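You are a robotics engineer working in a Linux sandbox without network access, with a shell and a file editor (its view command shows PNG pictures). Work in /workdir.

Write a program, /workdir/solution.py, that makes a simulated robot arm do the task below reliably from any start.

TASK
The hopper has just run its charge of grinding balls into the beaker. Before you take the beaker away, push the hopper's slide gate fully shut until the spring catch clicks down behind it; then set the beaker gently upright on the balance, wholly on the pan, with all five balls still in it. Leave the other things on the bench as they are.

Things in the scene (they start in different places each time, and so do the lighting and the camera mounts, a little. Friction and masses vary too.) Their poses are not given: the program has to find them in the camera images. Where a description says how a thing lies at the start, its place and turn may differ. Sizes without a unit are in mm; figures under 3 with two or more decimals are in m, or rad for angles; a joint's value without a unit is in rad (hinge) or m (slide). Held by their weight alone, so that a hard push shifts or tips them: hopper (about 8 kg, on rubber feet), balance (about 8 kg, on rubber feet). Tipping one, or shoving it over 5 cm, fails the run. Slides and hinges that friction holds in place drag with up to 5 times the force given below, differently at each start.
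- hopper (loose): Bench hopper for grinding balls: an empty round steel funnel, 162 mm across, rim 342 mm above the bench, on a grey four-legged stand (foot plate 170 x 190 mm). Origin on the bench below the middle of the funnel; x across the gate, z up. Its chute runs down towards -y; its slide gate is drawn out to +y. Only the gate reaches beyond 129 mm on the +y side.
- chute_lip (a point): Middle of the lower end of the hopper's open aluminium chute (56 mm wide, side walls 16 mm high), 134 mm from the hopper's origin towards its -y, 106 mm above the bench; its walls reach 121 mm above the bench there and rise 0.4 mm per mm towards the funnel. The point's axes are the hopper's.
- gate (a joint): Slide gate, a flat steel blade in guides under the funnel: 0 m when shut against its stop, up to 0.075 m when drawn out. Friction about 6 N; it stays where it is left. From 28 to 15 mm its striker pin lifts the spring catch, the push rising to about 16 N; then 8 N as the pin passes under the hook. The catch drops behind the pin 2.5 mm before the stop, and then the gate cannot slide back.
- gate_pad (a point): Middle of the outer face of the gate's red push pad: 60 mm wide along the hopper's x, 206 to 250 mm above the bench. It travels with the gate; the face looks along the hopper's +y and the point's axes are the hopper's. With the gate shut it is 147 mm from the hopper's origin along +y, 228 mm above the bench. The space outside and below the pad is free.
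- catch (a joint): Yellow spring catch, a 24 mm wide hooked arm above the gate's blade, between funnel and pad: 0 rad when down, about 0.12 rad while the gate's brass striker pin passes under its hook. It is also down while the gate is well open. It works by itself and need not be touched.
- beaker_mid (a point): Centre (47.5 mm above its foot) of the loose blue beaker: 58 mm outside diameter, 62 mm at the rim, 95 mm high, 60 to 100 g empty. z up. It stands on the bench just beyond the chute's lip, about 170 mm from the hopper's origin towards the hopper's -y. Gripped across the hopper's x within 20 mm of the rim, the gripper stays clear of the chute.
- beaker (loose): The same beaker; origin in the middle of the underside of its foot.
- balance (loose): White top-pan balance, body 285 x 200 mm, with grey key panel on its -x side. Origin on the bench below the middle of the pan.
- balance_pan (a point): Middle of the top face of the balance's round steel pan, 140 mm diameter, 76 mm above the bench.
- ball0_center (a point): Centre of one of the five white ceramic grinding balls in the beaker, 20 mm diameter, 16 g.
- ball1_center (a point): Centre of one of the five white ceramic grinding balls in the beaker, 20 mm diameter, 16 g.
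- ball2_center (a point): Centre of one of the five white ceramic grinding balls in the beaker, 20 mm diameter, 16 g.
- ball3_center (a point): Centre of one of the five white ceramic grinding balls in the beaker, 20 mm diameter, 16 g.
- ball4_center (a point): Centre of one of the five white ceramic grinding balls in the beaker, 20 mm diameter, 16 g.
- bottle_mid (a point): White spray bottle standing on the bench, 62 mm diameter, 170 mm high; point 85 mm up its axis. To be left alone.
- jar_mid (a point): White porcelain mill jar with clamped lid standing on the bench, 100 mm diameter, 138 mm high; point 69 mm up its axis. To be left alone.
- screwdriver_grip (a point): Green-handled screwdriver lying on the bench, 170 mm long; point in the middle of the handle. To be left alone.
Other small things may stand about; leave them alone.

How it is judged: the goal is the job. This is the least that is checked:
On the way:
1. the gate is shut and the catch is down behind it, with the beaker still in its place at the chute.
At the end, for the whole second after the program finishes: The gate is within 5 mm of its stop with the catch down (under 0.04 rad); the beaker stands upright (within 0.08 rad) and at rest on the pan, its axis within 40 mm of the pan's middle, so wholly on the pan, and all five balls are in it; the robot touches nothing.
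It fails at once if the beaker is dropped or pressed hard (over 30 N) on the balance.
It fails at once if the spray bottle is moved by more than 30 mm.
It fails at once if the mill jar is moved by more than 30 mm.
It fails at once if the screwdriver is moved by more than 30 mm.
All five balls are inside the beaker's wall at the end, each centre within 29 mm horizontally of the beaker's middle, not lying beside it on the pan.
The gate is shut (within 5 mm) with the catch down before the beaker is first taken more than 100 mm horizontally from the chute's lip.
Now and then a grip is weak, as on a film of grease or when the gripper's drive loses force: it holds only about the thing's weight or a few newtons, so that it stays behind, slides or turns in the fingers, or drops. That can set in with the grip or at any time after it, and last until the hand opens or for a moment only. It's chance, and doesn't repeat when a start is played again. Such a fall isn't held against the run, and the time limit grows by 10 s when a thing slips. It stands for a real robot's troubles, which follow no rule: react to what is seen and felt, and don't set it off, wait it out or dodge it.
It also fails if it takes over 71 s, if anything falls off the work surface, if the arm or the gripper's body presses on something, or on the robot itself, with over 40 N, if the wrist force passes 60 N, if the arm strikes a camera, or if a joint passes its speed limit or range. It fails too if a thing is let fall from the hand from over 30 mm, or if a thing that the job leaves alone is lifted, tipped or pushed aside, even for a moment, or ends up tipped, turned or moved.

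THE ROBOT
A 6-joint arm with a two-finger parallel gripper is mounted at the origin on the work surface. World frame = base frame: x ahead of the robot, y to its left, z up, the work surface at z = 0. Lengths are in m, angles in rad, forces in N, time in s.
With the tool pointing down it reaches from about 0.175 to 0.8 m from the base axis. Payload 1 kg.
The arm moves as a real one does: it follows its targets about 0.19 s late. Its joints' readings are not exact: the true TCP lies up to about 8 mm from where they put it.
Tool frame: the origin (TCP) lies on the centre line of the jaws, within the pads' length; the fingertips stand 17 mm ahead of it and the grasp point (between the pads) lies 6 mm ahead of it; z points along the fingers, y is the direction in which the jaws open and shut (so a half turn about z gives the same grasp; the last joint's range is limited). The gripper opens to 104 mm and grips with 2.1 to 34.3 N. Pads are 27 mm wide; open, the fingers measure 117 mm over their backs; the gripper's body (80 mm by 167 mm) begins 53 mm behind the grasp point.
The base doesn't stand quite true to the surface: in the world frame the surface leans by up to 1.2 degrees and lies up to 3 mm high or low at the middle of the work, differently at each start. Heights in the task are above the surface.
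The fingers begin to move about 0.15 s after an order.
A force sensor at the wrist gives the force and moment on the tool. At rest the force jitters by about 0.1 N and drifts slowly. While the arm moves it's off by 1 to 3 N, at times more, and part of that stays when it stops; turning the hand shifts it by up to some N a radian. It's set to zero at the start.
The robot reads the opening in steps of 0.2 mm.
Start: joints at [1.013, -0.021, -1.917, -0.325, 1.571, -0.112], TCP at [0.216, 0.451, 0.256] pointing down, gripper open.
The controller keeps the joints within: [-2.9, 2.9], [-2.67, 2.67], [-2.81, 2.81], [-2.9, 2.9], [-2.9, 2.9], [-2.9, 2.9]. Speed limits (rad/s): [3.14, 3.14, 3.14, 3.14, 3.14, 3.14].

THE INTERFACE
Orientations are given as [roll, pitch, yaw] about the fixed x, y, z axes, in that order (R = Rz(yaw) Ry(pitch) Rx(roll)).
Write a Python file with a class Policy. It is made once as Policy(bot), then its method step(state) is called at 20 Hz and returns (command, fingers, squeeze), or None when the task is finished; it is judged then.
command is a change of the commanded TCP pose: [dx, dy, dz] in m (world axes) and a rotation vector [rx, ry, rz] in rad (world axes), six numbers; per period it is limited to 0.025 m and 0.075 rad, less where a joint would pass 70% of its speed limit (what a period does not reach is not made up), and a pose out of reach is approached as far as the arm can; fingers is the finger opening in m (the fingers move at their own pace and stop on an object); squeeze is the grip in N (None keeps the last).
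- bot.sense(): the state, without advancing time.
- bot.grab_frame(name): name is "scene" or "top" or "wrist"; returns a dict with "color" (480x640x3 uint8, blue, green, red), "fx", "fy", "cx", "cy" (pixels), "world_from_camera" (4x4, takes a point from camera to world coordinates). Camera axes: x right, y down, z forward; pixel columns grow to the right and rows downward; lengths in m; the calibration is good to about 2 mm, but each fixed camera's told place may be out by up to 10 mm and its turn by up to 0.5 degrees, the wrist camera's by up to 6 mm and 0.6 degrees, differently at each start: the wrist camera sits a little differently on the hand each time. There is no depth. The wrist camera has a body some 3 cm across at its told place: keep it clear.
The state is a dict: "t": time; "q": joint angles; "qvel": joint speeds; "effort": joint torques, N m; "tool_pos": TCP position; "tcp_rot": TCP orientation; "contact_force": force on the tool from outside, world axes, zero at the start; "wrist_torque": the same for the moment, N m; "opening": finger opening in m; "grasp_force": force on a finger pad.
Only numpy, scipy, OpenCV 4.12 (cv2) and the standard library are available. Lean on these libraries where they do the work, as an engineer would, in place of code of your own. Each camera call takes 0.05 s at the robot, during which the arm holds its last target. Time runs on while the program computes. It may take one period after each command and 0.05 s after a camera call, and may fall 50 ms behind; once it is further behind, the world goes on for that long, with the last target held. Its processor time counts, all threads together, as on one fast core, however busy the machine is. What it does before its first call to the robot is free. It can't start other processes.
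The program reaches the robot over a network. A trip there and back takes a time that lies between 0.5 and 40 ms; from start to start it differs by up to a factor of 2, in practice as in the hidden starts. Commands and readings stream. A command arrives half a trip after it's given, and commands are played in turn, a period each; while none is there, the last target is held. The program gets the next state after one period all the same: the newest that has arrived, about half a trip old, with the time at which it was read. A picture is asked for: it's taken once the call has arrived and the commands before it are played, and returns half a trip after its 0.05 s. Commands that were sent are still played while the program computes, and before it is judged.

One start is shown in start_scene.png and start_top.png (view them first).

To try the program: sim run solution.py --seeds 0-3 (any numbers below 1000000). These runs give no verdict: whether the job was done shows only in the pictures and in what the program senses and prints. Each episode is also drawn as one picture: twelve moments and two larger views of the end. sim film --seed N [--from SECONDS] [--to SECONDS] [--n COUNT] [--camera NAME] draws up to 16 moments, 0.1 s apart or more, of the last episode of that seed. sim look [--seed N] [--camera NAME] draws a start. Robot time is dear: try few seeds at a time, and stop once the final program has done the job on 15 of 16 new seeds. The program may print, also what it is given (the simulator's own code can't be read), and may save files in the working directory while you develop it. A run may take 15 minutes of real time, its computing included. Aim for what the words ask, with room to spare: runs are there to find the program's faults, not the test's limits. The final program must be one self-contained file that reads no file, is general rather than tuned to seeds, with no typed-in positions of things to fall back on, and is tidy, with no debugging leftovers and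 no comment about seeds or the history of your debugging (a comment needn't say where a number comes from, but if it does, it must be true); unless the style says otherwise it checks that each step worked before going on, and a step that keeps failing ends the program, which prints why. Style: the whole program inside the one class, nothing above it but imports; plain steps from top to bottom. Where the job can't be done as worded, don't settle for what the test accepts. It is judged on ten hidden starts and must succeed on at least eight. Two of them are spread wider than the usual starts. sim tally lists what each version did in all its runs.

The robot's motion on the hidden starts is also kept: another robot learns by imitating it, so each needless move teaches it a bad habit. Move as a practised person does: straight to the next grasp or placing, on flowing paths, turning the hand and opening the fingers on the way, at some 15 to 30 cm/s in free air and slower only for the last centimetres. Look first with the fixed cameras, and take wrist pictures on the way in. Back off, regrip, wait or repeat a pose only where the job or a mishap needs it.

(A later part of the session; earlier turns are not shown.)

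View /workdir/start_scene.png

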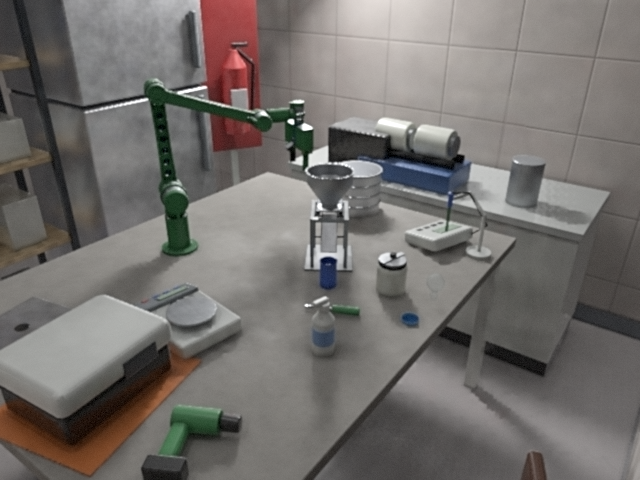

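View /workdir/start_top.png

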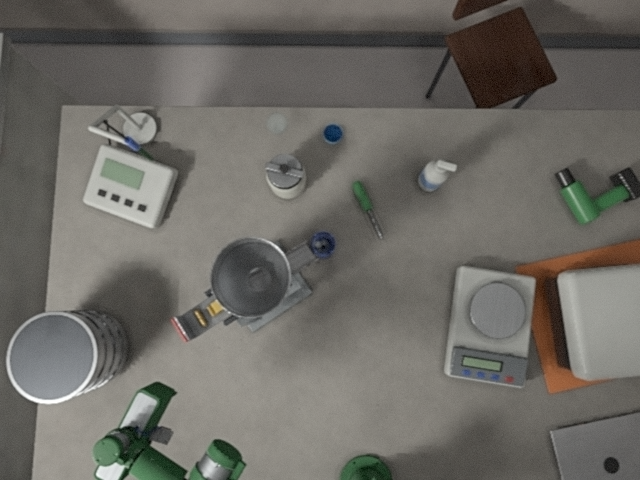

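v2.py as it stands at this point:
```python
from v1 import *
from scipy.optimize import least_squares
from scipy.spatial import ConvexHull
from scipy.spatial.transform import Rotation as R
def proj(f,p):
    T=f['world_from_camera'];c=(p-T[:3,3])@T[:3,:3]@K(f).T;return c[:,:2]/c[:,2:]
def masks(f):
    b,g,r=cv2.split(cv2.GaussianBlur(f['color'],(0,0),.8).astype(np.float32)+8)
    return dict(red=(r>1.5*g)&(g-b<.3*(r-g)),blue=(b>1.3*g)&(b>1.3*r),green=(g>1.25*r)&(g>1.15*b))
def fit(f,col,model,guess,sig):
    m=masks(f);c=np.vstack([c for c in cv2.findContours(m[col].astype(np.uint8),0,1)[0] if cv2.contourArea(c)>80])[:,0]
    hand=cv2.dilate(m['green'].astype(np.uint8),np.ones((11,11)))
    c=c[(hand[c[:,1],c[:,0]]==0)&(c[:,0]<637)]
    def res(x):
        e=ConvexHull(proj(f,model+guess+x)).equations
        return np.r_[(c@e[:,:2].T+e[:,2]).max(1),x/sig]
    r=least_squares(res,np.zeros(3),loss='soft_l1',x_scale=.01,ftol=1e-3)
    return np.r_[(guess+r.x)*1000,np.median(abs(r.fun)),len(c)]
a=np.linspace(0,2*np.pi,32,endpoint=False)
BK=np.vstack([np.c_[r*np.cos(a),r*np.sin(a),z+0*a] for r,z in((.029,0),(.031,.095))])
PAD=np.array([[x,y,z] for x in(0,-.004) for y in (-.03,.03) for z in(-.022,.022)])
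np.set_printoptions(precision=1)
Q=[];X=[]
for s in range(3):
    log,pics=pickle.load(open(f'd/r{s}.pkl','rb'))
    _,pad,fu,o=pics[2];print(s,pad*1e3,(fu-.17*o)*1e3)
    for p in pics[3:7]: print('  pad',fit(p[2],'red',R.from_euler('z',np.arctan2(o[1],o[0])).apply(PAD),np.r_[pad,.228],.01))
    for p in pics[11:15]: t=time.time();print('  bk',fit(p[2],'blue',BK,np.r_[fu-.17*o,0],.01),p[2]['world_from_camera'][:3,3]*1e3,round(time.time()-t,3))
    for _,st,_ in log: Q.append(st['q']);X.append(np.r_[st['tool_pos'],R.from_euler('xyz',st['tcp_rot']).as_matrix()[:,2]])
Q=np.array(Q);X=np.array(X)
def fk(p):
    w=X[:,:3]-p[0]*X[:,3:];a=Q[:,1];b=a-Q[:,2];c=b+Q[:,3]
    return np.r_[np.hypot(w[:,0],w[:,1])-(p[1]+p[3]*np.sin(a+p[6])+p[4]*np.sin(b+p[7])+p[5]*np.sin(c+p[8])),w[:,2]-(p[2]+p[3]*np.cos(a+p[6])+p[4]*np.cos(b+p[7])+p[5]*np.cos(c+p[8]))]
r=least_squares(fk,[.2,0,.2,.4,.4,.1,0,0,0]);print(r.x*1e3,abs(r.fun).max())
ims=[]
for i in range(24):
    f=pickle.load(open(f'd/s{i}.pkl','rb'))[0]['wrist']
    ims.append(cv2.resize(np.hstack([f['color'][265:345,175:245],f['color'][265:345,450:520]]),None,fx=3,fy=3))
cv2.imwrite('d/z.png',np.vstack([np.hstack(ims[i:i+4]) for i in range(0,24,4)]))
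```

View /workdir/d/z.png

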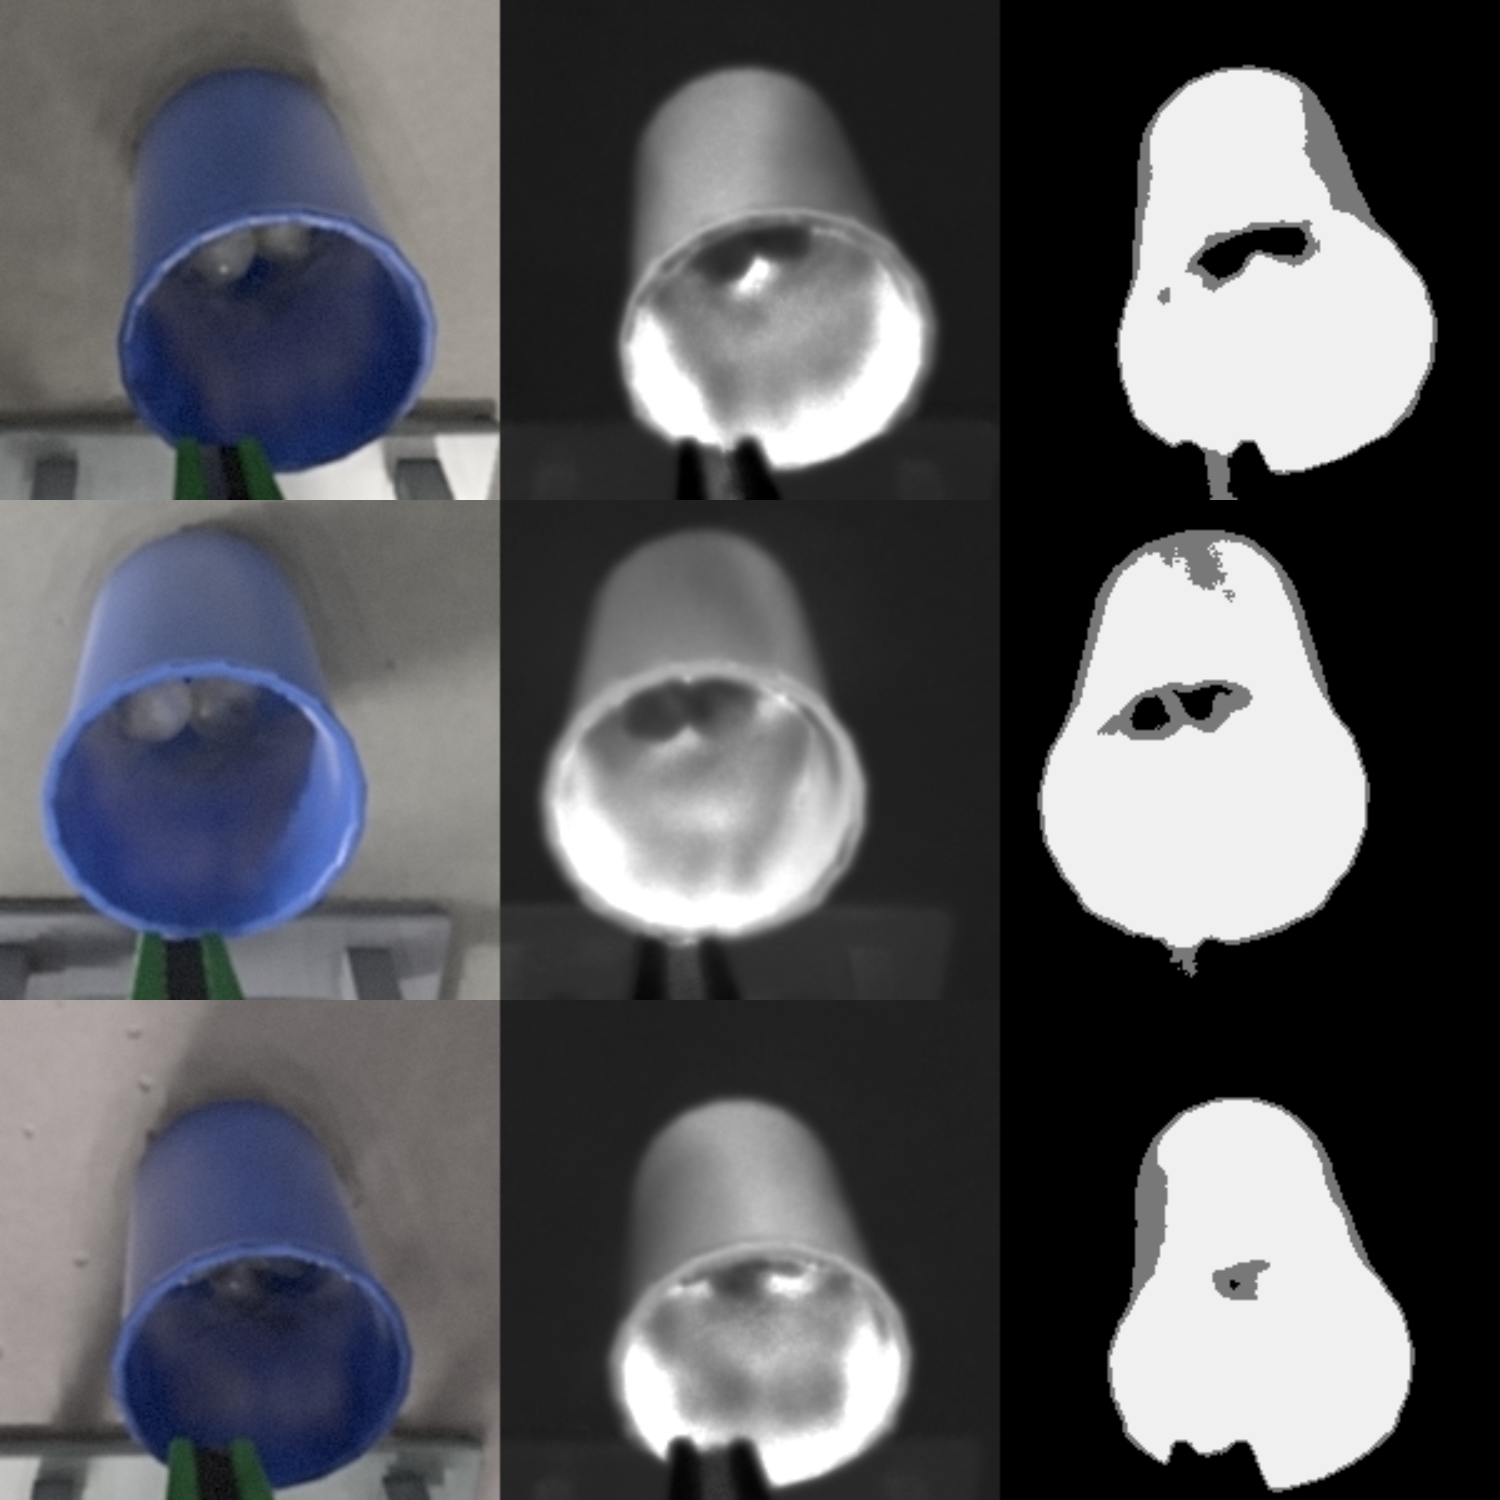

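```bash
cd /workdir; cat > v4.py <<'E'
exec(open('v2.py').read().split("a=np.lin")[0])
np.set_printoptions(precision=1)
A=[]
def tips(f,st):
    m=masks(f)['green'];o=[]
    T=np.eye(4);T[:3,:3]=R.from_euler('xyz',st['tcp_rot']).as_matrix();T[:3,3]=st['tool_pos']
    g=dict(f,world_from_camera=np.linalg.inv(T)@f['world_from_camera'])
    for x0 in (170,445):
        p=np.argwhere(m[240:330,x0:x0+80]);p=p[p[:,0]<p[:,0].min()+3].mean(0)[::-1]+[x0,240]
        o.append(onplane(g,[p],.017)[0])
    return np.array(o),T
for i in range(24):
    F,st=pickle.load(open(f'd/s{i}.pkl','rb'));A.append(tips(F['wrist'],st)[0])
A=np.array(A);print(A.mean(0)*1e3,A.std(0)*1e3,(A[:,1]-A[:,0]).std(0)*1e3)
a=np.linspace(0,2*np.pi,32,endpoint=False)
C=lambda r,z:np.c_[r*np.cos(a),r*np.sin(a),z+0*a]
def fit2(f,th,parts,guess):
    b,g,r=cv2.split(cv2.GaussianBlur(f['color'],(0,0),.8).astype(np.float32)+8);q=2*b/(g+r);q/=np.median(q[:300])
    c=max(cv2.findContours((q>th).astype(np.uint8),0,1)[0],key=cv2.contourArea)[:,0]
    hand=cv2.dilate(masks(f)['green'].astype(np.uint8),np.ones((15,15)))
    c=c[(hand[c[:,1],c[:,0]]==0)]
    def res(x):
        E=[ConvexHull(proj(f,m+guess+x)).equations for m in parts]
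        return np.min([(c@e[:,:2].T+e[:,2]).max(1) for e in E],0)
    r=least_squares(res,np.zeros(3),loss='soft_l1',x_scale=.01,ftol=1e-3)
    return np.r_[(guess+r.x)*1000,np.median(abs(r.fun))]
for s in range(3):
    log,pics=pickle.load(open(f'd/r{s}.pkl','rb'))
    _,pad,fu,o=pics[2];print(s,(tips(pics[1][2],pics[1][3])[0]-A.mean(0)).mean(0)*1e3)
    for p in pics[11:15]: print('  bk',*[fit2(p[2],th,[np.r_[C(.029,z0),C(.029,.094),C(.026,0)],C(.031,.094)],np.r_[fu-.17*o,0]) for th,z0 in ((1.12,0),(1.2,0),(1.12,.004),(1.2,.004))])
E
python3 v4.py
```

```text
[[ 10.9 -57.6  17. ]
 [ 10.3  58.7  17. ]] [[2.4 2.3 0. ]
 [2.6 2.5 0. ]] [0.9 2.1 0. ]
0 [-2.4  1.6  0. ]
  bk [440.9  65.5  -1.4   0.5] [440.4  69.1 -11.8   0.5] [441.1  64.5   0.6   0.4] [440.6  68.   -9.6   0.5]
  bk [441.2  65.4  -1.1   0.5] [441.3  68.5  -8.6   0.5] [441.2  64.3   0.7   0.4] [441.2  67.3  -6.6   0.4]
  bk [441.2  65.5   0.1   0.5] [441.4  68.   -5.4   0.6] [441.1  64.4   1.6   0.5] [441.3  66.8  -3.8   0.6]
  bk [440.9  65.9  -1.4   0.6] [441.1  67.7  -4.3   0.8] [440.8  65.   -0.8   0.6] [440.9  66.6  -3.4   0.7]
1 [-2.  -3.2  0. ]
  bk [516.3  68.5   1.3   0.9] [514.7  73.  -12.1   0.9] [516.6  67.9   2.7   0.8] [515.   72.2 -10.2   0.8]
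  bk [516.9  67.1   2.    0.9] [516.1  70.8  -7.1   0.8] [517.1  66.4   3.3   0.8] [516.3  69.9  -5.4   0.7]
  bk [517.1  67.1   0.9   0.9] [516.6  69.8  -4.9   0.8] [517.2  66.4   2.1   0.8] [516.8  69.   -3.7   0.7]
  bk [516.9  67.2   1.4   1.6] [517.   68.9  -2.9   1.2] [517.   66.4   2.1   1.6] [517.1  68.3  -2.3   1.1]
2 [-2.5  0.8  0. ]
  bk [509.8  60.6  -9.    0.5] [507.4  64.1 -20.1   0.5] [510.5  59.7  -6.8   0.4] [508.2  63.  -17.5   0.4]
  bk [510.8  62.   -9.2   0.4] [509.3  65.2 -17.2   0.5] [511.6  60.8  -6.9   0.4] [510.1  63.8 -14.6   0.4]
  bk [511.9  62.1  -6.9   0.7] [510.7  64.8 -13.    0.7] [512.6  60.8  -4.9   0.7] [511.5  63.4 -10.9   0.8]
  bk [512.5  62.7  -7.5   0.7] [511.8  64.6 -10.6   0.7] [513.2  61.4  -6.2   0.7] [512.5  63.2  -9.1   0.8]
```

```bash
cd /workdir; cat > solution.py <<'E'
import cv2
import numpy as np
from scipy.interpolate import BSpline
from scipy.optimize import least_squares
from scipy.spatial.transform import Rotation


class Policy:
    """Shuts the hopper's gate, then moves the beaker to the balance's pan.

    The job is a generator (see `job`) that yields one command per period.
    A pose is [x, y, z, yaw, tilt]: yaw is the bearing of the hand's camera
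    side, and tilt leans the wrist towards that side.
    """

    PERIOD = 0.05
    SPEED, TURN_SPEED, ACCEL = 0.27, 1.4, 0.6
    TILT = 0.3                  # keeps the wrist and camera off the funnel
    OPEN, SQUEEZE = 0.104, 28.0
    TIP_LEAD = 0.018            # tilted fingertips, horizontally ahead of the TCP
    FINGERTIPS = np.array([[0.0106, -0.058, 0.017], [0.0106, 0.058, 0.017]])

    FUNNEL_RADIUS, FUNNEL_Z = 0.081, 0.342
    PAD_SHUT, PAD_Z, PAD_TOP = 0.147, 0.228, 0.250
    BEAKER_OUT, BEAKER_HEIGHT = 0.170, 0.095
    GRIP_Z = 0.081              # TCP above the beaker's foot
    PAN_RADIUS, PAN_Z = 0.070, 0.076

    class Failure(Exception):
        """A step could not be done; the message says why."""

    def __init__(self, bot):
        self.bot = bot
        self.fingers = self.OPEN
        self.route = np.empty((0, 5))
        self.camera_error = np.zeros(3)
        self.steps = self.job()

    def step(self, state):
        self.state = state
        try:
            return next(self.steps, None)
        except self.Failure as why:
            print(f"Stopped: {why}")
            return None

    # ------------------------------------------------------------ the job

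    def job(self):
        self.pose = np.r_[self.state["tool_pos"], self.state["tcp_rot"][2], 0.0]
        self.rot = self.hand_rotation(self.pose)
        self.survey()
        self.calibrate_wrist_camera()
        yield from self.reach_pad()
        yield from self.push_gate()
        self.plan_over_funnel()
        for _ in range(4):
            yield from self.reach_beaker()
            if (yield from self.grip()) and (yield from self.carry()):
                yield from self.set_down()
            yield from self.let_go()
            if np.linalg.norm(self.beaker[:2] - self.pan[:2]) < 0.025:
                print("Done: the gate is latched and the beaker stands on the pan.")
                return
        raise self.Failure("the beaker keeps slipping from the grip")

    def survey(self):
        """Finds the hopper, its gate, the beaker and the pan from above."""
        top = self.bot.grab_frame("top")

        # The hopper is a red strip with a funnel's rim straight behind it.
        funnel_fit, places = self.circle_scores(top, self.FUNNEL_Z, self.FUNNEL_RADIUS)
        best = 0.35
        self.pad = None
        for outline in self.outlines(self.colour_mask(top, "red"), 15):
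            strip = self.on_level(top, outline, self.PAD_TOP)[:, :2]
            corners = cv2.boxPoints(cv2.minAreaRect(np.float32(strip * 1000))) / 1000
            thin, wide = sorted(np.diff(corners[:3], axis=0), key=np.linalg.norm)
            width, middle = np.linalg.norm(wide), corners.mean(axis=0)
            if not (0.035 < width < 0.075 and np.linalg.norm(thin) < 0.025):
                continue
            distance = np.linalg.norm(places - middle, axis=2)
            aside = np.abs((places - middle) @ wide / width)
            score = funnel_fit * ((distance > 0.135) & (distance < 0.235) & (aside < 0.05))
            if score.max() > best:
                best = score.max()
                self.funnel = places.reshape(-1, 2)[score.argmax()]
                self.pad = np.r_[middle, self.PAD_Z]
        if self.pad is None:
            raise self.Failure("the hopper was not found")
        to_pad = self.pad[:2] - self.funnel
        self.outward = np.r_[to_pad / np.linalg.norm(to_pad), 0.0]
        self.gate_yaw = np.arctan2(to_pad[1], to_pad[0])
        self.pad += 0.002 * self.outward        # from the top edge to the face
        self.gate_travel = np.linalg.norm(self.pad[:2] - self.funnel) - self.PAD_SHUT

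        at_chute = np.r_[self.funnel, 0.0] - self.BEAKER_OUT * self.outward
        self.beaker = self.locate(top, "blue", self.beaker_shape(), at_chute, 0.0001)
        if self.beaker is None:
            raise self.Failure("no beaker was found at the chute")

        # The pan is a circle within reach that lies on a white body.
        pan_fit, places = self.circle_scores(top, self.PAN_Z, self.PAN_RADIUS, on_white=True)
        pan_fit *= np.linalg.norm(places, axis=2) < 0.88
        pan_fit *= np.linalg.norm(places - self.funnel, axis=2) > 0.17
        if pan_fit.max() < 0.35:
            raise self.Failure("the balance's pan was not found")
        self.pan = np.r_[places.reshape(-1, 2)[pan_fit.argmax()], self.PAN_Z]
        self.beaker_touched = False

    def calibrate_wrist_camera(self):
        """Measures the camera's mounting error on the open fingertips."""
        frame = self.bot.grab_frame("wrist")
        hand = self.colour_mask(frame, "green")
        tool = Rotation.from_euler("xyz", self.state["tcp_rot"])
        tips = self.state["tool_pos"] + tool.apply(self.FINGERTIPS)
        misses = []
        for expected in self.project(frame, tips):
            u, v = np.int32(expected) - 35
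            seen = np.argwhere(hand[v:v + 70, u:u + 70])[:, ::-1] + (u, v)
            if len(seen):
                misses.append(expected - seen[seen[:, 1] < seen[:, 1].min() + 3].mean(axis=0))
        if len(misses) == 2 and np.abs(misses).max() < 30:
            camera = frame["world_from_camera"]
            depth = (tips[0] - camera[:3, 3]) @ camera[:3, 2]
            self.camera_error[:2] = np.mean(misses, axis=0) * depth / frame["fx"]

    def reach_pad(self):
        """Brings the shut fingers round to the front of the gate's pad."""
        across = np.cross([0, 0, 1], self.outward)
        aside = np.clip(0.5 * (self.pose[:3] - self.pad) @ across, -0.15, 0.15)
        front = self.pad + self.TIP_LEAD * self.outward + [0, 0, 0.012]
        above = front + 0.06 * self.outward + [0, 0, 0.03]
        self.fingers = 0.0
        self.plan([np.r_[above + aside * across, self.gate_yaw, self.TILT],
                   np.r_[above, self.gate_yaw, self.TILT],
                   np.r_[front + 0.018 * self.outward, self.gate_yaw, self.TILT]],
                  end_speed=0.04)
        for left in (0.075, 0.03, 0.0):
            yield from self.follow(left)
            seen = self.locate(self.wrist_frame(), "red", self.pad_shape(), self.pad, 0.002)
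            if seen is not None:
                self.steer(seen - self.pad)
                self.pad = seen
                yield from self.follow()
                return
        raise self.Failure("the gate's pad is not in front of the fingers")

    def push_gate(self):
        """Pushes until the gate has gone its whole way and meets its stop.

        The hopper rocks at little more than the catch's force, so the stop is
        felt as a small rise over the gate's own friction, at a slow pace.
        """
        unloaded = self.state["contact_force"].copy()
        touch, drag, gone = None, [], 0.0
        for _ in range(200):
            here = self.state["tool_pos"]
            force = (self.state["contact_force"] - unloaded) @ self.outward
            if touch is None and force > 3.5:
                touch = here.copy()
            if touch is not None:
                gone = (touch - here) @ self.outward
            elif (self.pad - here) @ self.outward > 0.015:
                raise self.Failure("the fingers missed the gate's pad")
            left = self.gate_travel - gone
            if gone > 0.002 and (left > 0.028 or len(drag) < 3):
                drag.append(force)
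            rise = force - np.median(drag) if drag else 0.0
            if left < 0.008 and rise > 5.0:
                return
            if rise > 14.0 or force > 45.0 or left < -0.012:
                break
            speed = 0.05 if left > 0.02 else 0.018
            # Bearing down a little on the pad helps to hold the hopper still.
            sink = 0.3 if touch is not None and gone < 0.02 else 0.0
            move = -speed * self.PERIOD * (self.outward + [0, 0, sink])
            yield self.send(self.pose + np.r_[move, 0, 0])
        self.plan([self.pose + np.r_[0.04 * self.outward, 0, 0]])
        yield from self.follow()
        raise self.Failure(f"the gate's stop was not felt, {left * 1000:.0f} mm from shut")

    def plan_over_funnel(self):
        """Plans one arch from the pad to the beaker, turning the hand half round."""
        origin = self.pad - (self.PAD_SHUT + self.gate_travel) * self.outward
        arch = [(0.205, 0.24, 0.0, 1.0), (0.17, 0.40, 0.22, 0.6), (0.0, 0.40, 0.5, 0.0),
                (-0.20, 0.40, 0.82, 0.6), (-0.19, 0.24, 1.0, 1.0)]
        self.grip_yaw = self.gate_yaw - np.pi
        self.plan([np.r_[(origin + out * self.outward)[:2], z,
                         self.gate_yaw - turn * np.pi, lean * self.TILT]
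                   for out, z, turn, lean in arch]
                  + [self.grip_pose(self.beaker, 0.06), self.grip_pose(self.beaker)])

    def reach_beaker(self):
        """Follows the planned way down, aiming by the wrist camera."""
        found = False
        for left in (0.15, 0.06):
            yield from self.follow(left, open_on_the_way=True)
            seen = self.locate(self.wrist_frame(), "blue", self.beaker_shape(), self.beaker, 0.005)
            if seen is not None:
                if not self.beaker_touched:     # the top camera's error holds for the pan too
                    self.pan += seen - self.beaker
                self.steer(seen - self.beaker)
                self.beaker, found = seen, True
        if not found:
            raise self.Failure("the beaker is not to be seen below the hand")
        yield from self.follow()

    def grip(self):
        self.beaker_touched = True
        yield from self.hold(2)
        self.fingers = 0.0
        for _ in range(30):
            before = self.state["opening"]
            yield self.send(self.pose)
            if self.holding() and before - self.state["opening"] < 0.0005:
                return True
        return False

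    def holding(self):
        return 0.054 < self.state["opening"] < 0.068

    def carry(self):
        away = self.beaker - 0.01 * self.outward
        self.plan([self.grip_pose(away, 0.015), self.grip_pose(away, 0.06), self.grip_pose(away, 0.115),
                   self.grip_pose(self.pan, 0.04), self.grip_pose(self.pan, 0.012)], end_speed=0.015)
        while len(self.route) > 6:
            self.locate(self.wrist_frame(), "blue", self.beaker_shape(), self.state["tool_pos"] - [0, 0, self.GRIP_Z], 0.02)
            for _ in range(6):
                yield self.advance()
        yield from self.follow()
        return True

    def set_down(self):
        forces = []
        for _ in range(80):
            forces.append(self.state["contact_force"][2])
            if len(forces) > 4 and forces[-1] > np.median(forces) + 3.0:
                break
            yield self.send(self.pose - [0, 0, 0.015 * self.PERIOD, 0, 0])
        yield self.send(self.pose + [0, 0, 0.003, 0, 0])

    def let_go(self):
        self.fingers = self.OPEN
        yield from self.hold(8)
        foot = self.state["tool_pos"] - [0, 0, self.GRIP_Z]
        self.plan([self.pose + [0, 0, 0.08, 0, 0]])
        yield from self.follow()
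        self.beaker = self.locate(self.wrist_frame(), "blue", self.beaker_shape(), foot, 0.02)

    # ------------------------------------------------------------- motion

    def grip_pose(self, foot, above=0.0):
        return np.r_[foot + [0, 0, self.GRIP_Z + above], self.grip_yaw, self.TILT]

    def hand_rotation(self, pose):
        """The hand's orientation, leaning to the base where the arm is near full stretch."""
        rot = Rotation.from_euler("xyz", [np.pi, pose[4], pose[3]])
        up_hand = rot.apply([0, 0, -1])
        wrist = pose[:3] + 0.192 * up_hand
        tangent = np.r_[-wrist[1], wrist[0], 0] / np.linalg.norm(wrist[:2])
        link = np.cross(tangent, up_hand)
        stretch = np.linalg.norm(wrist - 0.16 * link / np.linalg.norm(link) - [0, 0, 0.21])
        lean = 0.0 if self.holding() and pose[2] < 0.22 else np.clip(4 * (stretch - 0.675), 0, 0.4)
        return Rotation.from_rotvec(-lean * tangent) * rot

    def send(self, pose):
        """The command that moves the target to `pose`, within one period's limits."""
        move = pose[:3] - self.pose[:3]
        turn = (self.hand_rotation(pose) * self.rot.inv()).as_rotvec()
        move /= max(1.0, np.linalg.norm(move) / 0.024)
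        turn /= max(1.0, np.linalg.norm(turn) / 0.074)
        self.pose = np.r_[self.pose[:3] + move, pose[3:]]
        self.rot = Rotation.from_rotvec(turn) * self.rot
        return np.r_[move, turn], self.fingers, self.SQUEEZE

    def plan(self, poses, end_speed=0.0):
        """Lays a smooth route, one pose a period, that rounds the corners at `poses`."""
        points = np.array([self.pose, *poses])
        degree = min(2, len(poses))
        knots = np.pad(np.linspace(0, 1, len(points) - degree + 1), degree, "edge")
        path = BSpline(knots, points, degree)(np.linspace(0, 1, 200))
        legs = np.diff(path, axis=0)
        lengths = np.maximum(np.linalg.norm(legs[:, :3], axis=1),
                             np.linalg.norm(legs[:, 3:], axis=1) * self.SPEED / self.TURN_SPEED)
        along = np.cumsum(lengths) - lengths / 2
        rising = np.sqrt(2 * self.ACCEL * along)
        falling = np.sqrt(end_speed ** 2 + 1.4 * self.ACCEL * (lengths.sum() - along))
        speeds = np.clip(np.minimum(rising, falling), 0.005, self.SPEED)
        times = np.r_[0, np.cumsum(lengths / speeds)]
        ticks = np.linspace(0, times[-1], int(times[-1] / self.PERIOD) + 2)[1:]
        self.route = np.column_stack([np.interp(ticks, times, axis) for axis in path.T])

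    def steer(self, shift):
        """Bends the rest of the route so that its end moves by `shift`."""
        if len(self.route) < 2:
            self.plan([self.pose + np.r_[shift, 0, 0]])
            return
        share = np.minimum(1, np.linspace(0, 1.6, len(self.route) + 1)[1:])
        self.route[:, :3] += np.outer(share, shift)

    def advance(self):
        pose, self.route = self.route[0], self.route[1:]
        return self.send(pose)

    def follow(self, left=0.0, open_on_the_way=False):
        """Follows the route until only the distance `left` of it remains."""
        while len(self.route):
            if np.linalg.norm(np.diff(self.route[:, :3], axis=0), axis=1).sum() < left:
                return
            if open_on_the_way and self.pose[2] > self.FUNNEL_Z + 0.04:
                self.fingers = self.OPEN
            yield self.advance()

    def hold(self, periods):
        for _ in range(periods):
            yield self.send(self.pose)

    # ------------------------------------------------------------- vision

    def wrist_frame(self):
        frame = self.bot.grab_frame("wrist")
        camera = np.array(frame["world_from_camera"])
        camera[:3, 3] += camera[:3, :3] @ self.camera_error
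        return dict(frame, world_from_camera=camera)

    @staticmethod
    def camera_matrix(frame):
        lens = np.array([[frame["fx"], 0, frame["cx"]], [0, frame["fy"], frame["cy"]], [0, 0, 1]])
        return lens @ np.linalg.inv(frame["world_from_camera"])[:3]

    def project(self, frame, points):
        return cv2.perspectiveTransform(np.float64(points)[None], self.camera_matrix(frame))[0]

    def level_to_image(self, frame, z):
        """The homography from world x, y at height `z` to pixels."""
        return self.camera_matrix(frame) @ np.array([[1, 0, 0], [0, 1, 0], [0, 0, z], [0, 0, 1]])

    def on_level(self, frame, pixels, z):
        to_level = np.linalg.inv(self.level_to_image(frame, z))
        return cv2.perspectiveTransform(np.float64(pixels)[None], to_level)[0]

    @staticmethod
    def colour_mask(frame, colour):
        """Pixels of a colour, with the light's tint measured on the grey bench."""
        image = cv2.GaussianBlur(frame["color"], (0, 0), 0.7).astype(np.float32) + 8
        bench = image[:280:8, ::8].reshape(-1, 3)
        tint = np.median(bench / bench[:, 1:2], axis=0)
        b, g, r = (channel / gain for channel, gain in zip(cv2.split(image), tint))
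        if colour == "red":
            return np.uint8((r > 1.25 * g) & (g - b < 0.3 * (r - g)))
        if colour == "blue":
            return np.uint8((2 * b > 1.15 * (g + r)) & (b > g))
        return np.uint8((g > 1.25 * r) & (g > 1.12 * b))

    @staticmethod
    def outlines(mask, min_area):
        found, _ = cv2.findContours(mask, cv2.RETR_EXTERNAL, cv2.CHAIN_APPROX_NONE)
        return [outline[:, 0] for outline in found if cv2.contourArea(outline) > min_area]

    def circle_scores(self, frame, z, radius, on_white=False):
        """How well a level circle fits the picture's edges (0 to 1) on a grid of centres."""
        cell = 0.002
        xs, ys = np.arange(0.0, 1.0, cell), np.arange(-0.85, 0.85, cell)
        grid = self.level_to_image(frame, z) @ [[cell, 0, xs[0]], [0, cell, ys[0]], [0, 0, 1]]
        grey = np.float32(cv2.cvtColor(frame["color"], cv2.COLOR_BGR2GRAY))
        grey = cv2.warpPerspective(grey, grid, (len(xs), len(ys)), borderMode=cv2.BORDER_REPLICATE,
                                   flags=cv2.INTER_LINEAR | cv2.WARP_INVERSE_MAP)
        grey = cv2.GaussianBlur(grey, (0, 0), 0.8)
        gx, gy = cv2.Sobel(grey, -1, 1, 0), cv2.Sobel(grey, -1, 0, 1)
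        power = gx * gx + gy * gy + 12.0 ** 2
        half = int(radius / cell) + 14
        y, x = np.mgrid[-half:half + 1, -half:half + 1]
        outside, angle = np.hypot(x, y) - radius / cell, np.arctan2(y, x)
        ring = np.exp(-0.5 * (outside / 0.8) ** 2)
        ring /= ring.sum()
        score = (cv2.filter2D((gx * gx - gy * gy) / power, -1, ring * np.cos(2 * angle))
                 + cv2.filter2D(2 * gx * gy / power, -1, ring * np.sin(2 * angle)))
        if on_white:
            band = np.float32((outside > 6) & (outside < 13))
            white = np.float32(grey > 1.1 * np.median(grey[::4, ::4]))
            score *= 0.6 + 0.4 * cv2.filter2D(white, -1, band / band.sum())
        return score, np.dstack(np.meshgrid(xs, ys))

    def pad_shape(self):
        box = [[x, y, z] for x in (0, -0.003) for y in (-0.03, 0.03) for z in (-0.022, 0.022)]
        return [Rotation.from_euler("z", self.gate_yaw).apply(box)]

    def beaker_shape(self):
        angles = np.linspace(0, 2 * np.pi, 24, endpoint=False)
        foot, wall, rim = (np.c_[r * np.cos(angles), r * np.sin(angles), np.full(24, z)]
                           for r, z in ((0.029, 0.002), (0.029, 0.094), (0.031, 0.094)))
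        return [np.r_[foot, wall], rim]

    def locate(self, frame, colour, shape, guess, height_doubt):
        """Fits a shape of convex parts to a coloured outline near `guess`.

        Returns the shape's place, or None if it doesn't fit what is seen.
        """
        expected = self.project(frame, np.vstack(shape) + guess)
        near = np.zeros(frame["color"].shape[:2], np.uint8)
        cv2.fillConvexPoly(near, cv2.convexHull(np.int32(expected)), 1)
        _, labels = cv2.connectedComponents(self.colour_mask(frame, colour))
        overlap = np.bincount(labels[near > 0], minlength=2)[1:]
        patch = np.uint8(np.r_[False, overlap > max(20, 0.2 * overlap.max())])[labels]
        outline = np.vstack([np.empty((0, 2), int), *self.outlines(patch, 20)])
        hidden = cv2.dilate(self.colour_mask(frame, "green"), np.ones((19, 19)), borderValue=1)
        outline = outline[hidden[outline[:, 1], outline[:, 0]] == 0]
        if len(outline) < 40:
            return None
        outline = outline[::1 + len(outline) // 150]

        def misfit(place):
            distances = []
            for part in shape:
                corners = self.project(frame, part + place)
                hull = corners[cv2.convexHull(np.float32(corners), returnPoints=False)[:, 0]]
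                normals = (np.roll(hull, -1, axis=0) - hull)[:, ::-1] * [1, -1]
                normals /= np.linalg.norm(normals, axis=1, keepdims=True)
                distances.append((outline @ normals.T - (hull * normals).sum(axis=1)).max(axis=1))
            # Outline pixels lie half a pixel inside the true edge.
            return np.r_[np.min(distances, axis=0) + 0.5,
                         (place - guess) / [0.03, 0.03, height_doubt]]

        fit = least_squares(misfit, guess, loss="soft_l1", x_scale=0.01, ftol=1e-3, max_nfev=25)
        return fit.x if np.median(np.abs(fit.fun)) < 2.5 else None
E
cat > wrap.py <<'E'

import pickle, time
np.set_printoptions(precision=1,suppress=True,linewidth=200)
Base=Policy
_ls=least_squares
LAST=[None]
def least_squares(*a,**k):
    LAST[0]=_ls(*a,**k); return LAST[0]
class Cam:
    def __init__(s,bot,p): s.bot=bot; s.p=p
    def grab_frame(s,n):
        f=s.bot.grab_frame(n); s.p.pics.append((s.p.tag(),n,f,s.p.state)); return f
    def sense(s): return s.bot.sense()
class Policy(Base):
    def __init__(s,bot):
        s.log=[];s.pics=[];s.last='';s.over=0
        Base.__init__(s,Cam(bot,s))
    def tag(s): return s.last
    def locate(s,frame,colour,shape,guess,*a):
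        t=time.process_time();LAST[0]=None;r=Base.locate(s,frame,colour,shape,guess,*a);f=LAST[0]
        print(' %.2f %s %s'%(s.state['t'],s.last,colour),None if r is None else r*1e3,'d',f and (f.x-guess)*1e3,f and (np.percentile(abs(f.fun),[50,80]),len(f.fun),f.nfev),'%.0fms'%((time.process_time()-t)*1e3))
        return r
    def step(s,st):
        c=Base.step(s,st)
        g=s.steps.gi_yieldfrom; n=g.__name__ if g else ''
        if s.last=='push_gate' and n!=s.last: print(' %.2f pushed, travel'%st['t'],round(s.gate_travel*1e3,1))
        s.last=n
        s.log.append((n,st,s.pose.copy()))
        if c is None:
            s.bot.grab_frame('top');s.bot.grab_frame('wrist')
            key=int(s.pics[0][2]['color'].astype(np.int64).sum())%1000000
            pickle.dump((s.log,s.pics,{k:v for k,v in vars(s).items() if isinstance(v,(np.ndarray,float,np.floating))}),open(f'/workdir/d/run_{key}.pkl','wb')); print('KEY',key)
        return c
E
cat > off.py <<'E'
import pickle,time,glob
exec(open('solution.py').read()+open('wrap.py').read())
for i in range(24):
    F,st=pickle.load(open(f'd/s{i}.pkl','rb'))
    class B:
        def grab_frame(s,n): return F[n]
    p=Policy(B());p.state=st;t=time.process_time();p.survey();p.calibrate_wrist_camera()
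    print(i,p.funnel*1e3,p.pad*1e3,round(p.gate_travel*1e3),p.pan*1e3,p.camera_error*1e3,round(time.process_time()-t,2))
E
python3 off.py
```

```text
Traceback (most recent call last):
  File "/workdir/off.py", line 7, in <module>
    p=Policy(B());p.state=st;t=time.process_time();p.survey();p.calibrate_wrist_camera()
                                                   ~~~~~~~~^^
  File "<string>", line 98, in survey
  File "<string>", line 446, in locate
  File "<string>", line 405, in locate
IndexError: index 5 is out of bounds for axis 0 with size 5
```

```bash
cd /workdir; sed -i 's/_, labels = cv2.connectedComponents/count, labels = cv2.connectedComponents/; s/minlength=2/minlength=count + 1/' solution.py; python3 off.py
```

```text
 0.00  blue [452.7  62.7   0. ] d [-0.6  3.6  0. ] (array([0.7, 1. ]), 77, 4) 74ms
0 [508. 220.] [572.4 409.4 228. ] 53 [ 532. -224.   76.] [-2.1 -1.9  0. ] 0.7
 0.00  blue [509.6  79.2   0. ] d [-8.   3.2  0. ] (array([1.4, 1.8]), 80, 5) 49ms
1 [518. 246.] [518.5 437.1 228. ] 44 [ 640. -202.   76.] [ 3.2 -1.5  0. ] 0.53
 0.00  blue [529.7  58.6   0. ] d [5.8 5.9 0. ] (array([0.5, 1. ]), 77, 6) 48ms
2 [494. 220.] [458.3 420.1 228. ] 56 [ 584. -320.   76.] [-1.3 -2.1  0. ] 0.48
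 0.00  blue [ 585.9 -149.    -0. ] d [ 5.6 -1.3 -0. ] (array([0.6, 1.2]), 79, 6) 48ms
3 [570.  22.] [558.2 216.6 228. ] 48 [ 548. -328.   76.] [-0.7  1.   0. ] 0.63
 0.00  blue None d None None 36ms
Traceback (most recent call last):
  File "/workdir/off.py", line 7, in <module>
    p=Policy(B());p.state=st;t=time.process_time();p.survey();p.calibrate_wrist_camera()
                                                   ~~~~~~~~^^
  File "<string>", line 100, in survey
Policy.Failure: no beaker was found at the chute
```

```bash
cd /workdir; python3 - <<'E'
s=open('solution.py').read()
a=s.index('    @staticmethod\n    def colour_mask');b=s.index('    @staticmethod\n    def outlines')
s=s[:a]+'''    def colour_mask(self, frame, colour):
        """Pixels of a colour, with the light's tint measured on the grey bench."""
        image = cv2.GaussianBlur(frame["color"], (5, 5), 0.7)
        bench = image[:280:8, ::8].reshape(-1, 3) + 8.0
        weights = self.COLOURS[colour] / np.median(bench / bench[:, 1:2], axis=0)
        excess = cv2.transform(image, np.c_[weights, 8 * weights.sum(axis=1)])
        return cv2.inRange(excess, (1, 1), (255, 255))

'''+s[b:]
s=s.replace('''    class Failure''','''    # A pixel has a colour if both weighted sums of its blue, green and red are positive.
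    COLOURS = {"red": np.array([[0, -1.25, 1], [1, -1.3, 0.3]]),
               "blue": np.array([[2, -1.15, -1.15], [1, -1, 0]]),
               "green": np.array([[0, 1, -1.25], [-1.12, 1, 0]])}

    class Failure''')
s=s.replace('''        hidden = cv2.dilate(self.colour_mask(frame, "green"), np.ones((19, 19)), borderValue=1)
''','''        hand = cv2.erode(self.colour_mask(frame, "green"), np.ones((3, 3)))
        hidden = cv2.dilate(hand, np.ones((21, 21)), borderValue=1)
''')
open('solution.py','w').write(s)
E
python3 off.py;  python3 - <<'E'
import pickle
exec(open('/workdir/solution.py').read())
p=Policy(None);ims=[]
for i in range(24):
    f=pickle.load(open(f'/workdir/d/s{i}.pkl','rb'))[0]['top']
    im=f['color'].copy();m=np.dstack([p.colour_mask(f,c) for c in('blue','green','red')])
    ims.append(cv2.resize(np.hstack([im[220:335,310:440],m[220:335,310:440]]),None,fx=1.8,fy=1.8))
cv2.imwrite('/workdir/d/z.png',np.vstack([np.hstack(ims[i:i+4]) for i in range(0,24,4)]))
E
```

View /workdir/d/z.png

```text
 0.00  blue [452.8  62.8   0. ] d [-0.5  3.7  0. ] (array([0.7, 1. ]), 77, 5) 56ms
0 [508. 220.] [572.2 409.  228. ] 53 [ 532. -224.   76.] [-2.1 -1.9  0. ] 0.62
 0.00  blue [509.4  79.4   0. ] d [-8.1  3.4  0. ] (array([1.3, 1.8]), 79, 6) 52ms
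1 [518. 246.] [518.5 437.1 228. ] 44 [ 640. -202.   76.] [ 3.1 -1.7  0. ] 0.52
 0.00  blue [529.6  58.6   0. ] d [5.7 6.  0. ] (array([0.5, 1. ]), 75, 6) 54ms
2 [494. 220.] [458.2 420.2 228. ] 56 [ 584. -320.   76.] [-1.4 -2.3  0. ] 0.5
 0.00  blue [ 585.8 -149.1   -0. ] d [ 5.6 -1.4 -0. ] (array([0.7, 1.1]), 79, 6) 56ms
3 [570.  22.] [558.3 216.6 228. ] 48 [ 548. -328.   76.] [-0.6  1.   0. ] 0.52
 0.00  blue None d None None 38ms
Traceback (most recent call last):
  File "/workdir/off.py", line 7, in <module>
    p=Policy(B());p.state=st;t=time.process_time();p.survey();p.calibrate_wrist_camera()
                                                   ~~~~~~~~^^
  File "<string>", line 105, in survey
Policy.Failure: no beaker was found at the chute
```

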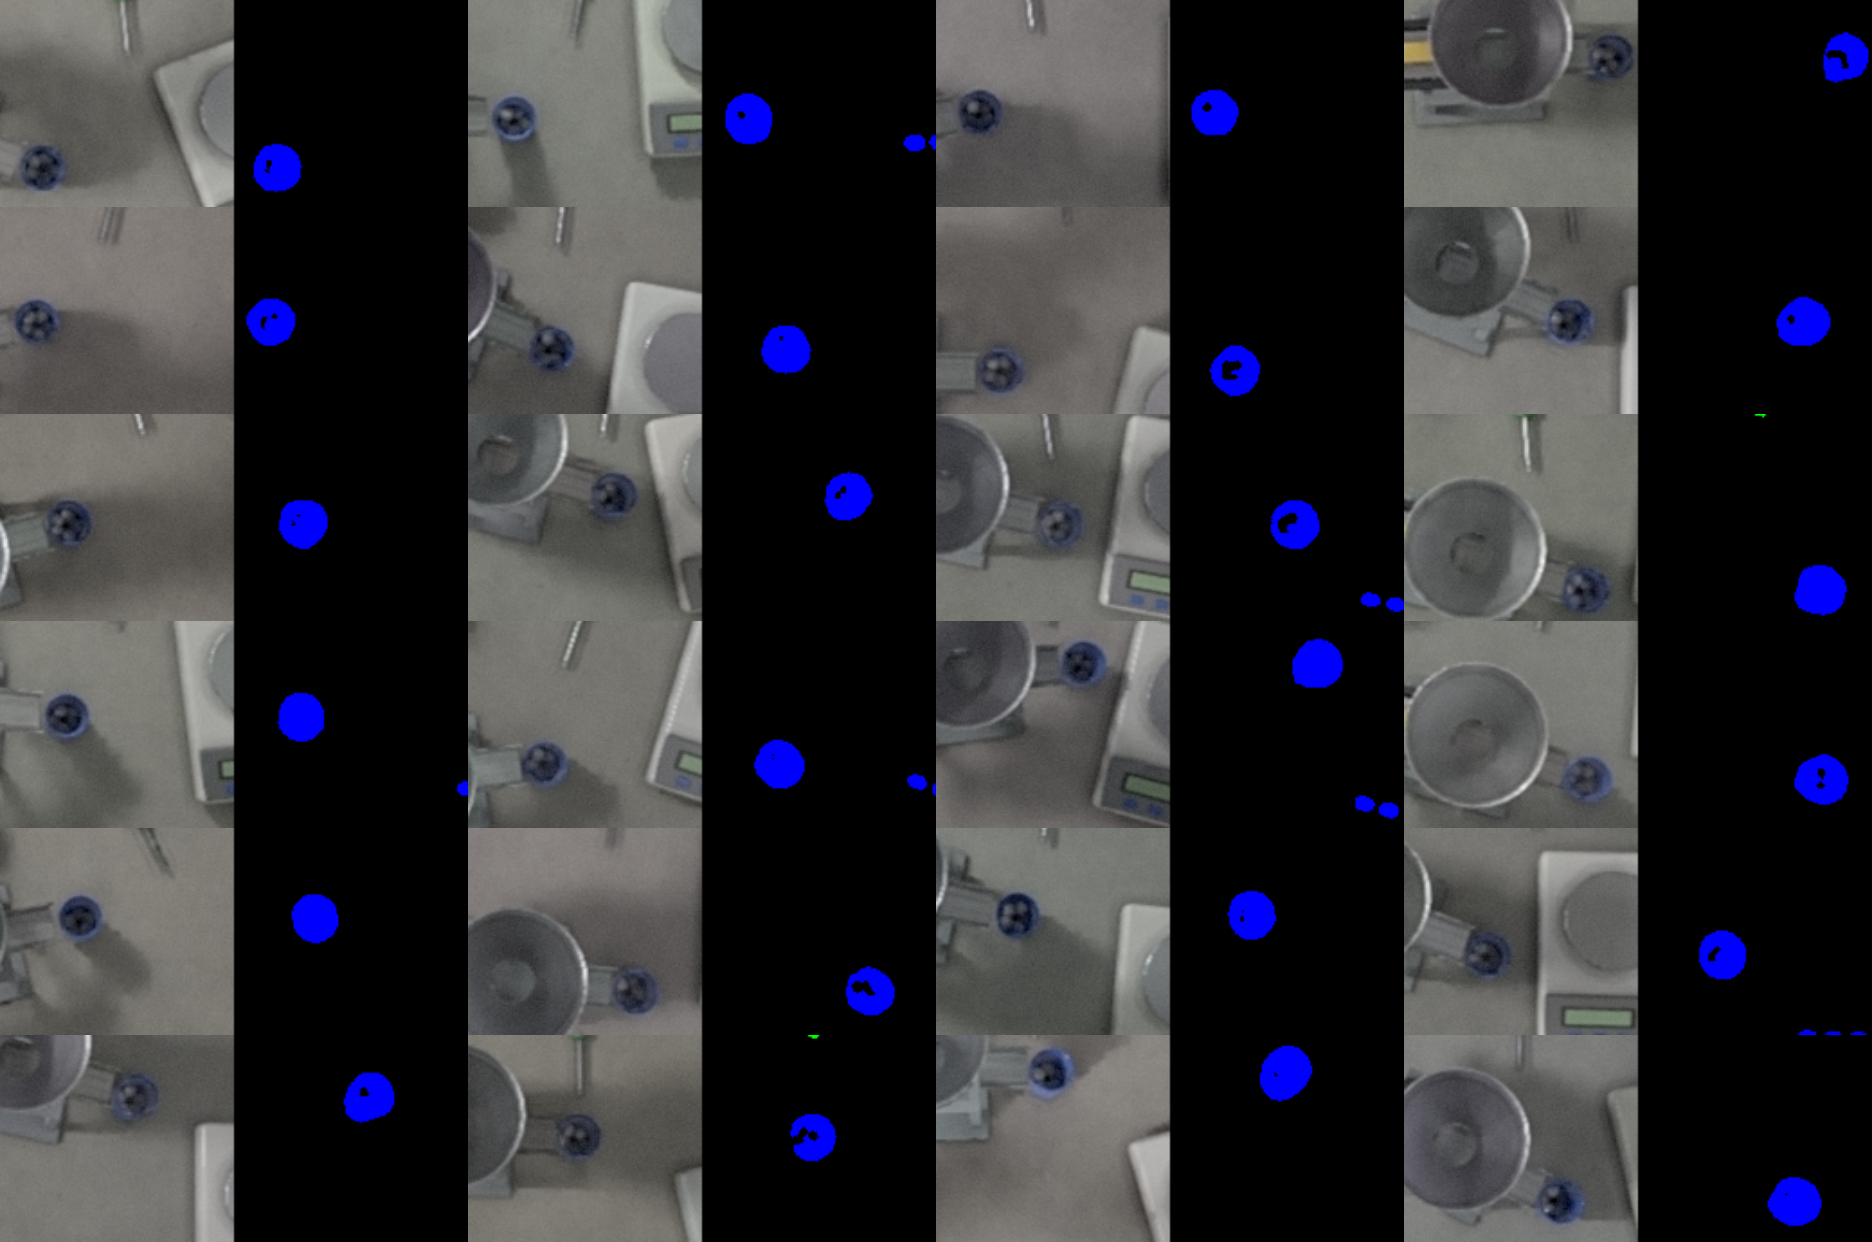

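```bash
cd /workdir; python3 - <<'E'
s=open('solution.py').read()
a=s.index('        # The hopper is a red strip');b=s.index('        # The pan is a circle')
s=s[:a]+'''        # The hopper is a red strip, a funnel's rim and a blue beaker in a row.
        funnel_fit, places = self.circle_scores(top, self.FUNNEL_Z, self.FUNNEL_RADIUS)
        peaks = (funnel_fit > 0.35) & (funnel_fit == cv2.dilate(funnel_fit, np.ones((31, 31))))
        funnels = places[peaks][np.argsort(-funnel_fit[peaks])]
        for funnel, strip in itertools.product(funnels, self.red_strips(top)):
            distance = np.linalg.norm(strip - funnel)
            if not 0.135 < distance < 0.235:
                continue
            self.outward = np.r_[(strip - funnel) / distance, 0.0]
            at_chute = np.r_[funnel, 0.0] - self.BEAKER_OUT * self.outward
            self.beaker = self.locate(top, "blue", self.beaker_shape(), at_chute, 0.0001)
            if self.beaker is not None:
                break
        else:
            raise self.Failure("no hopper with a beaker at its chute was found")
        self.gate_yaw = np.arctan2(self.outward[1], self.outward[0])
        self.pad = np.r_[strip, self.PAD_Z] + 0.002 * self.outward      # its outer face
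        self.gate_travel = np.linalg.norm(self.pad[:2] - funnel) - self.PAD_SHUT

'''+s[b:]
s=s.replace('places - self.funnel','places - funnel').replace('import cv2','import itertools\n\nimport cv2')
s=s.replace('''    def circle_scores''','''    def red_strips(self, frame):
        """The middles of red patches shaped like the top edge of the gate's pad."""
        for outline in self.outlines(self.colour_mask(frame, "red"), 15):
            millimetres = np.float32(1000 * self.on_level(frame, outline, self.PAD_TOP))
            middle, size, _ = cv2.minAreaRect(millimetres)
            if 35 < max(size) < 75 and min(size) < 25:
                yield np.array(middle) / 1000

    def circle_scores''')
s=s.replace('''        self.bot = bot
''','''        cv2.setNumThreads(1)
        self.bot = bot
''')
open('solution.py','w').write(s)
E
python3 off.py
```

```text
 0.00  blue [452.8  62.8   0. ] d [-0.5  3.7  0. ] (array([0.7, 1. ]), 77, 5) 41ms
Traceback (most recent call last):
  File "/workdir/off.py", line 8, in <module>
    print(i,p.funnel*1e3,p.pad*1e3,round(p.gate_travel*1e3),p.pan*1e3,p.camera_error*1e3,round(time.process_time()-t,2))
            ^^^^^^^^
AttributeError: 'Policy' object has no attribute 'funnel'
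```

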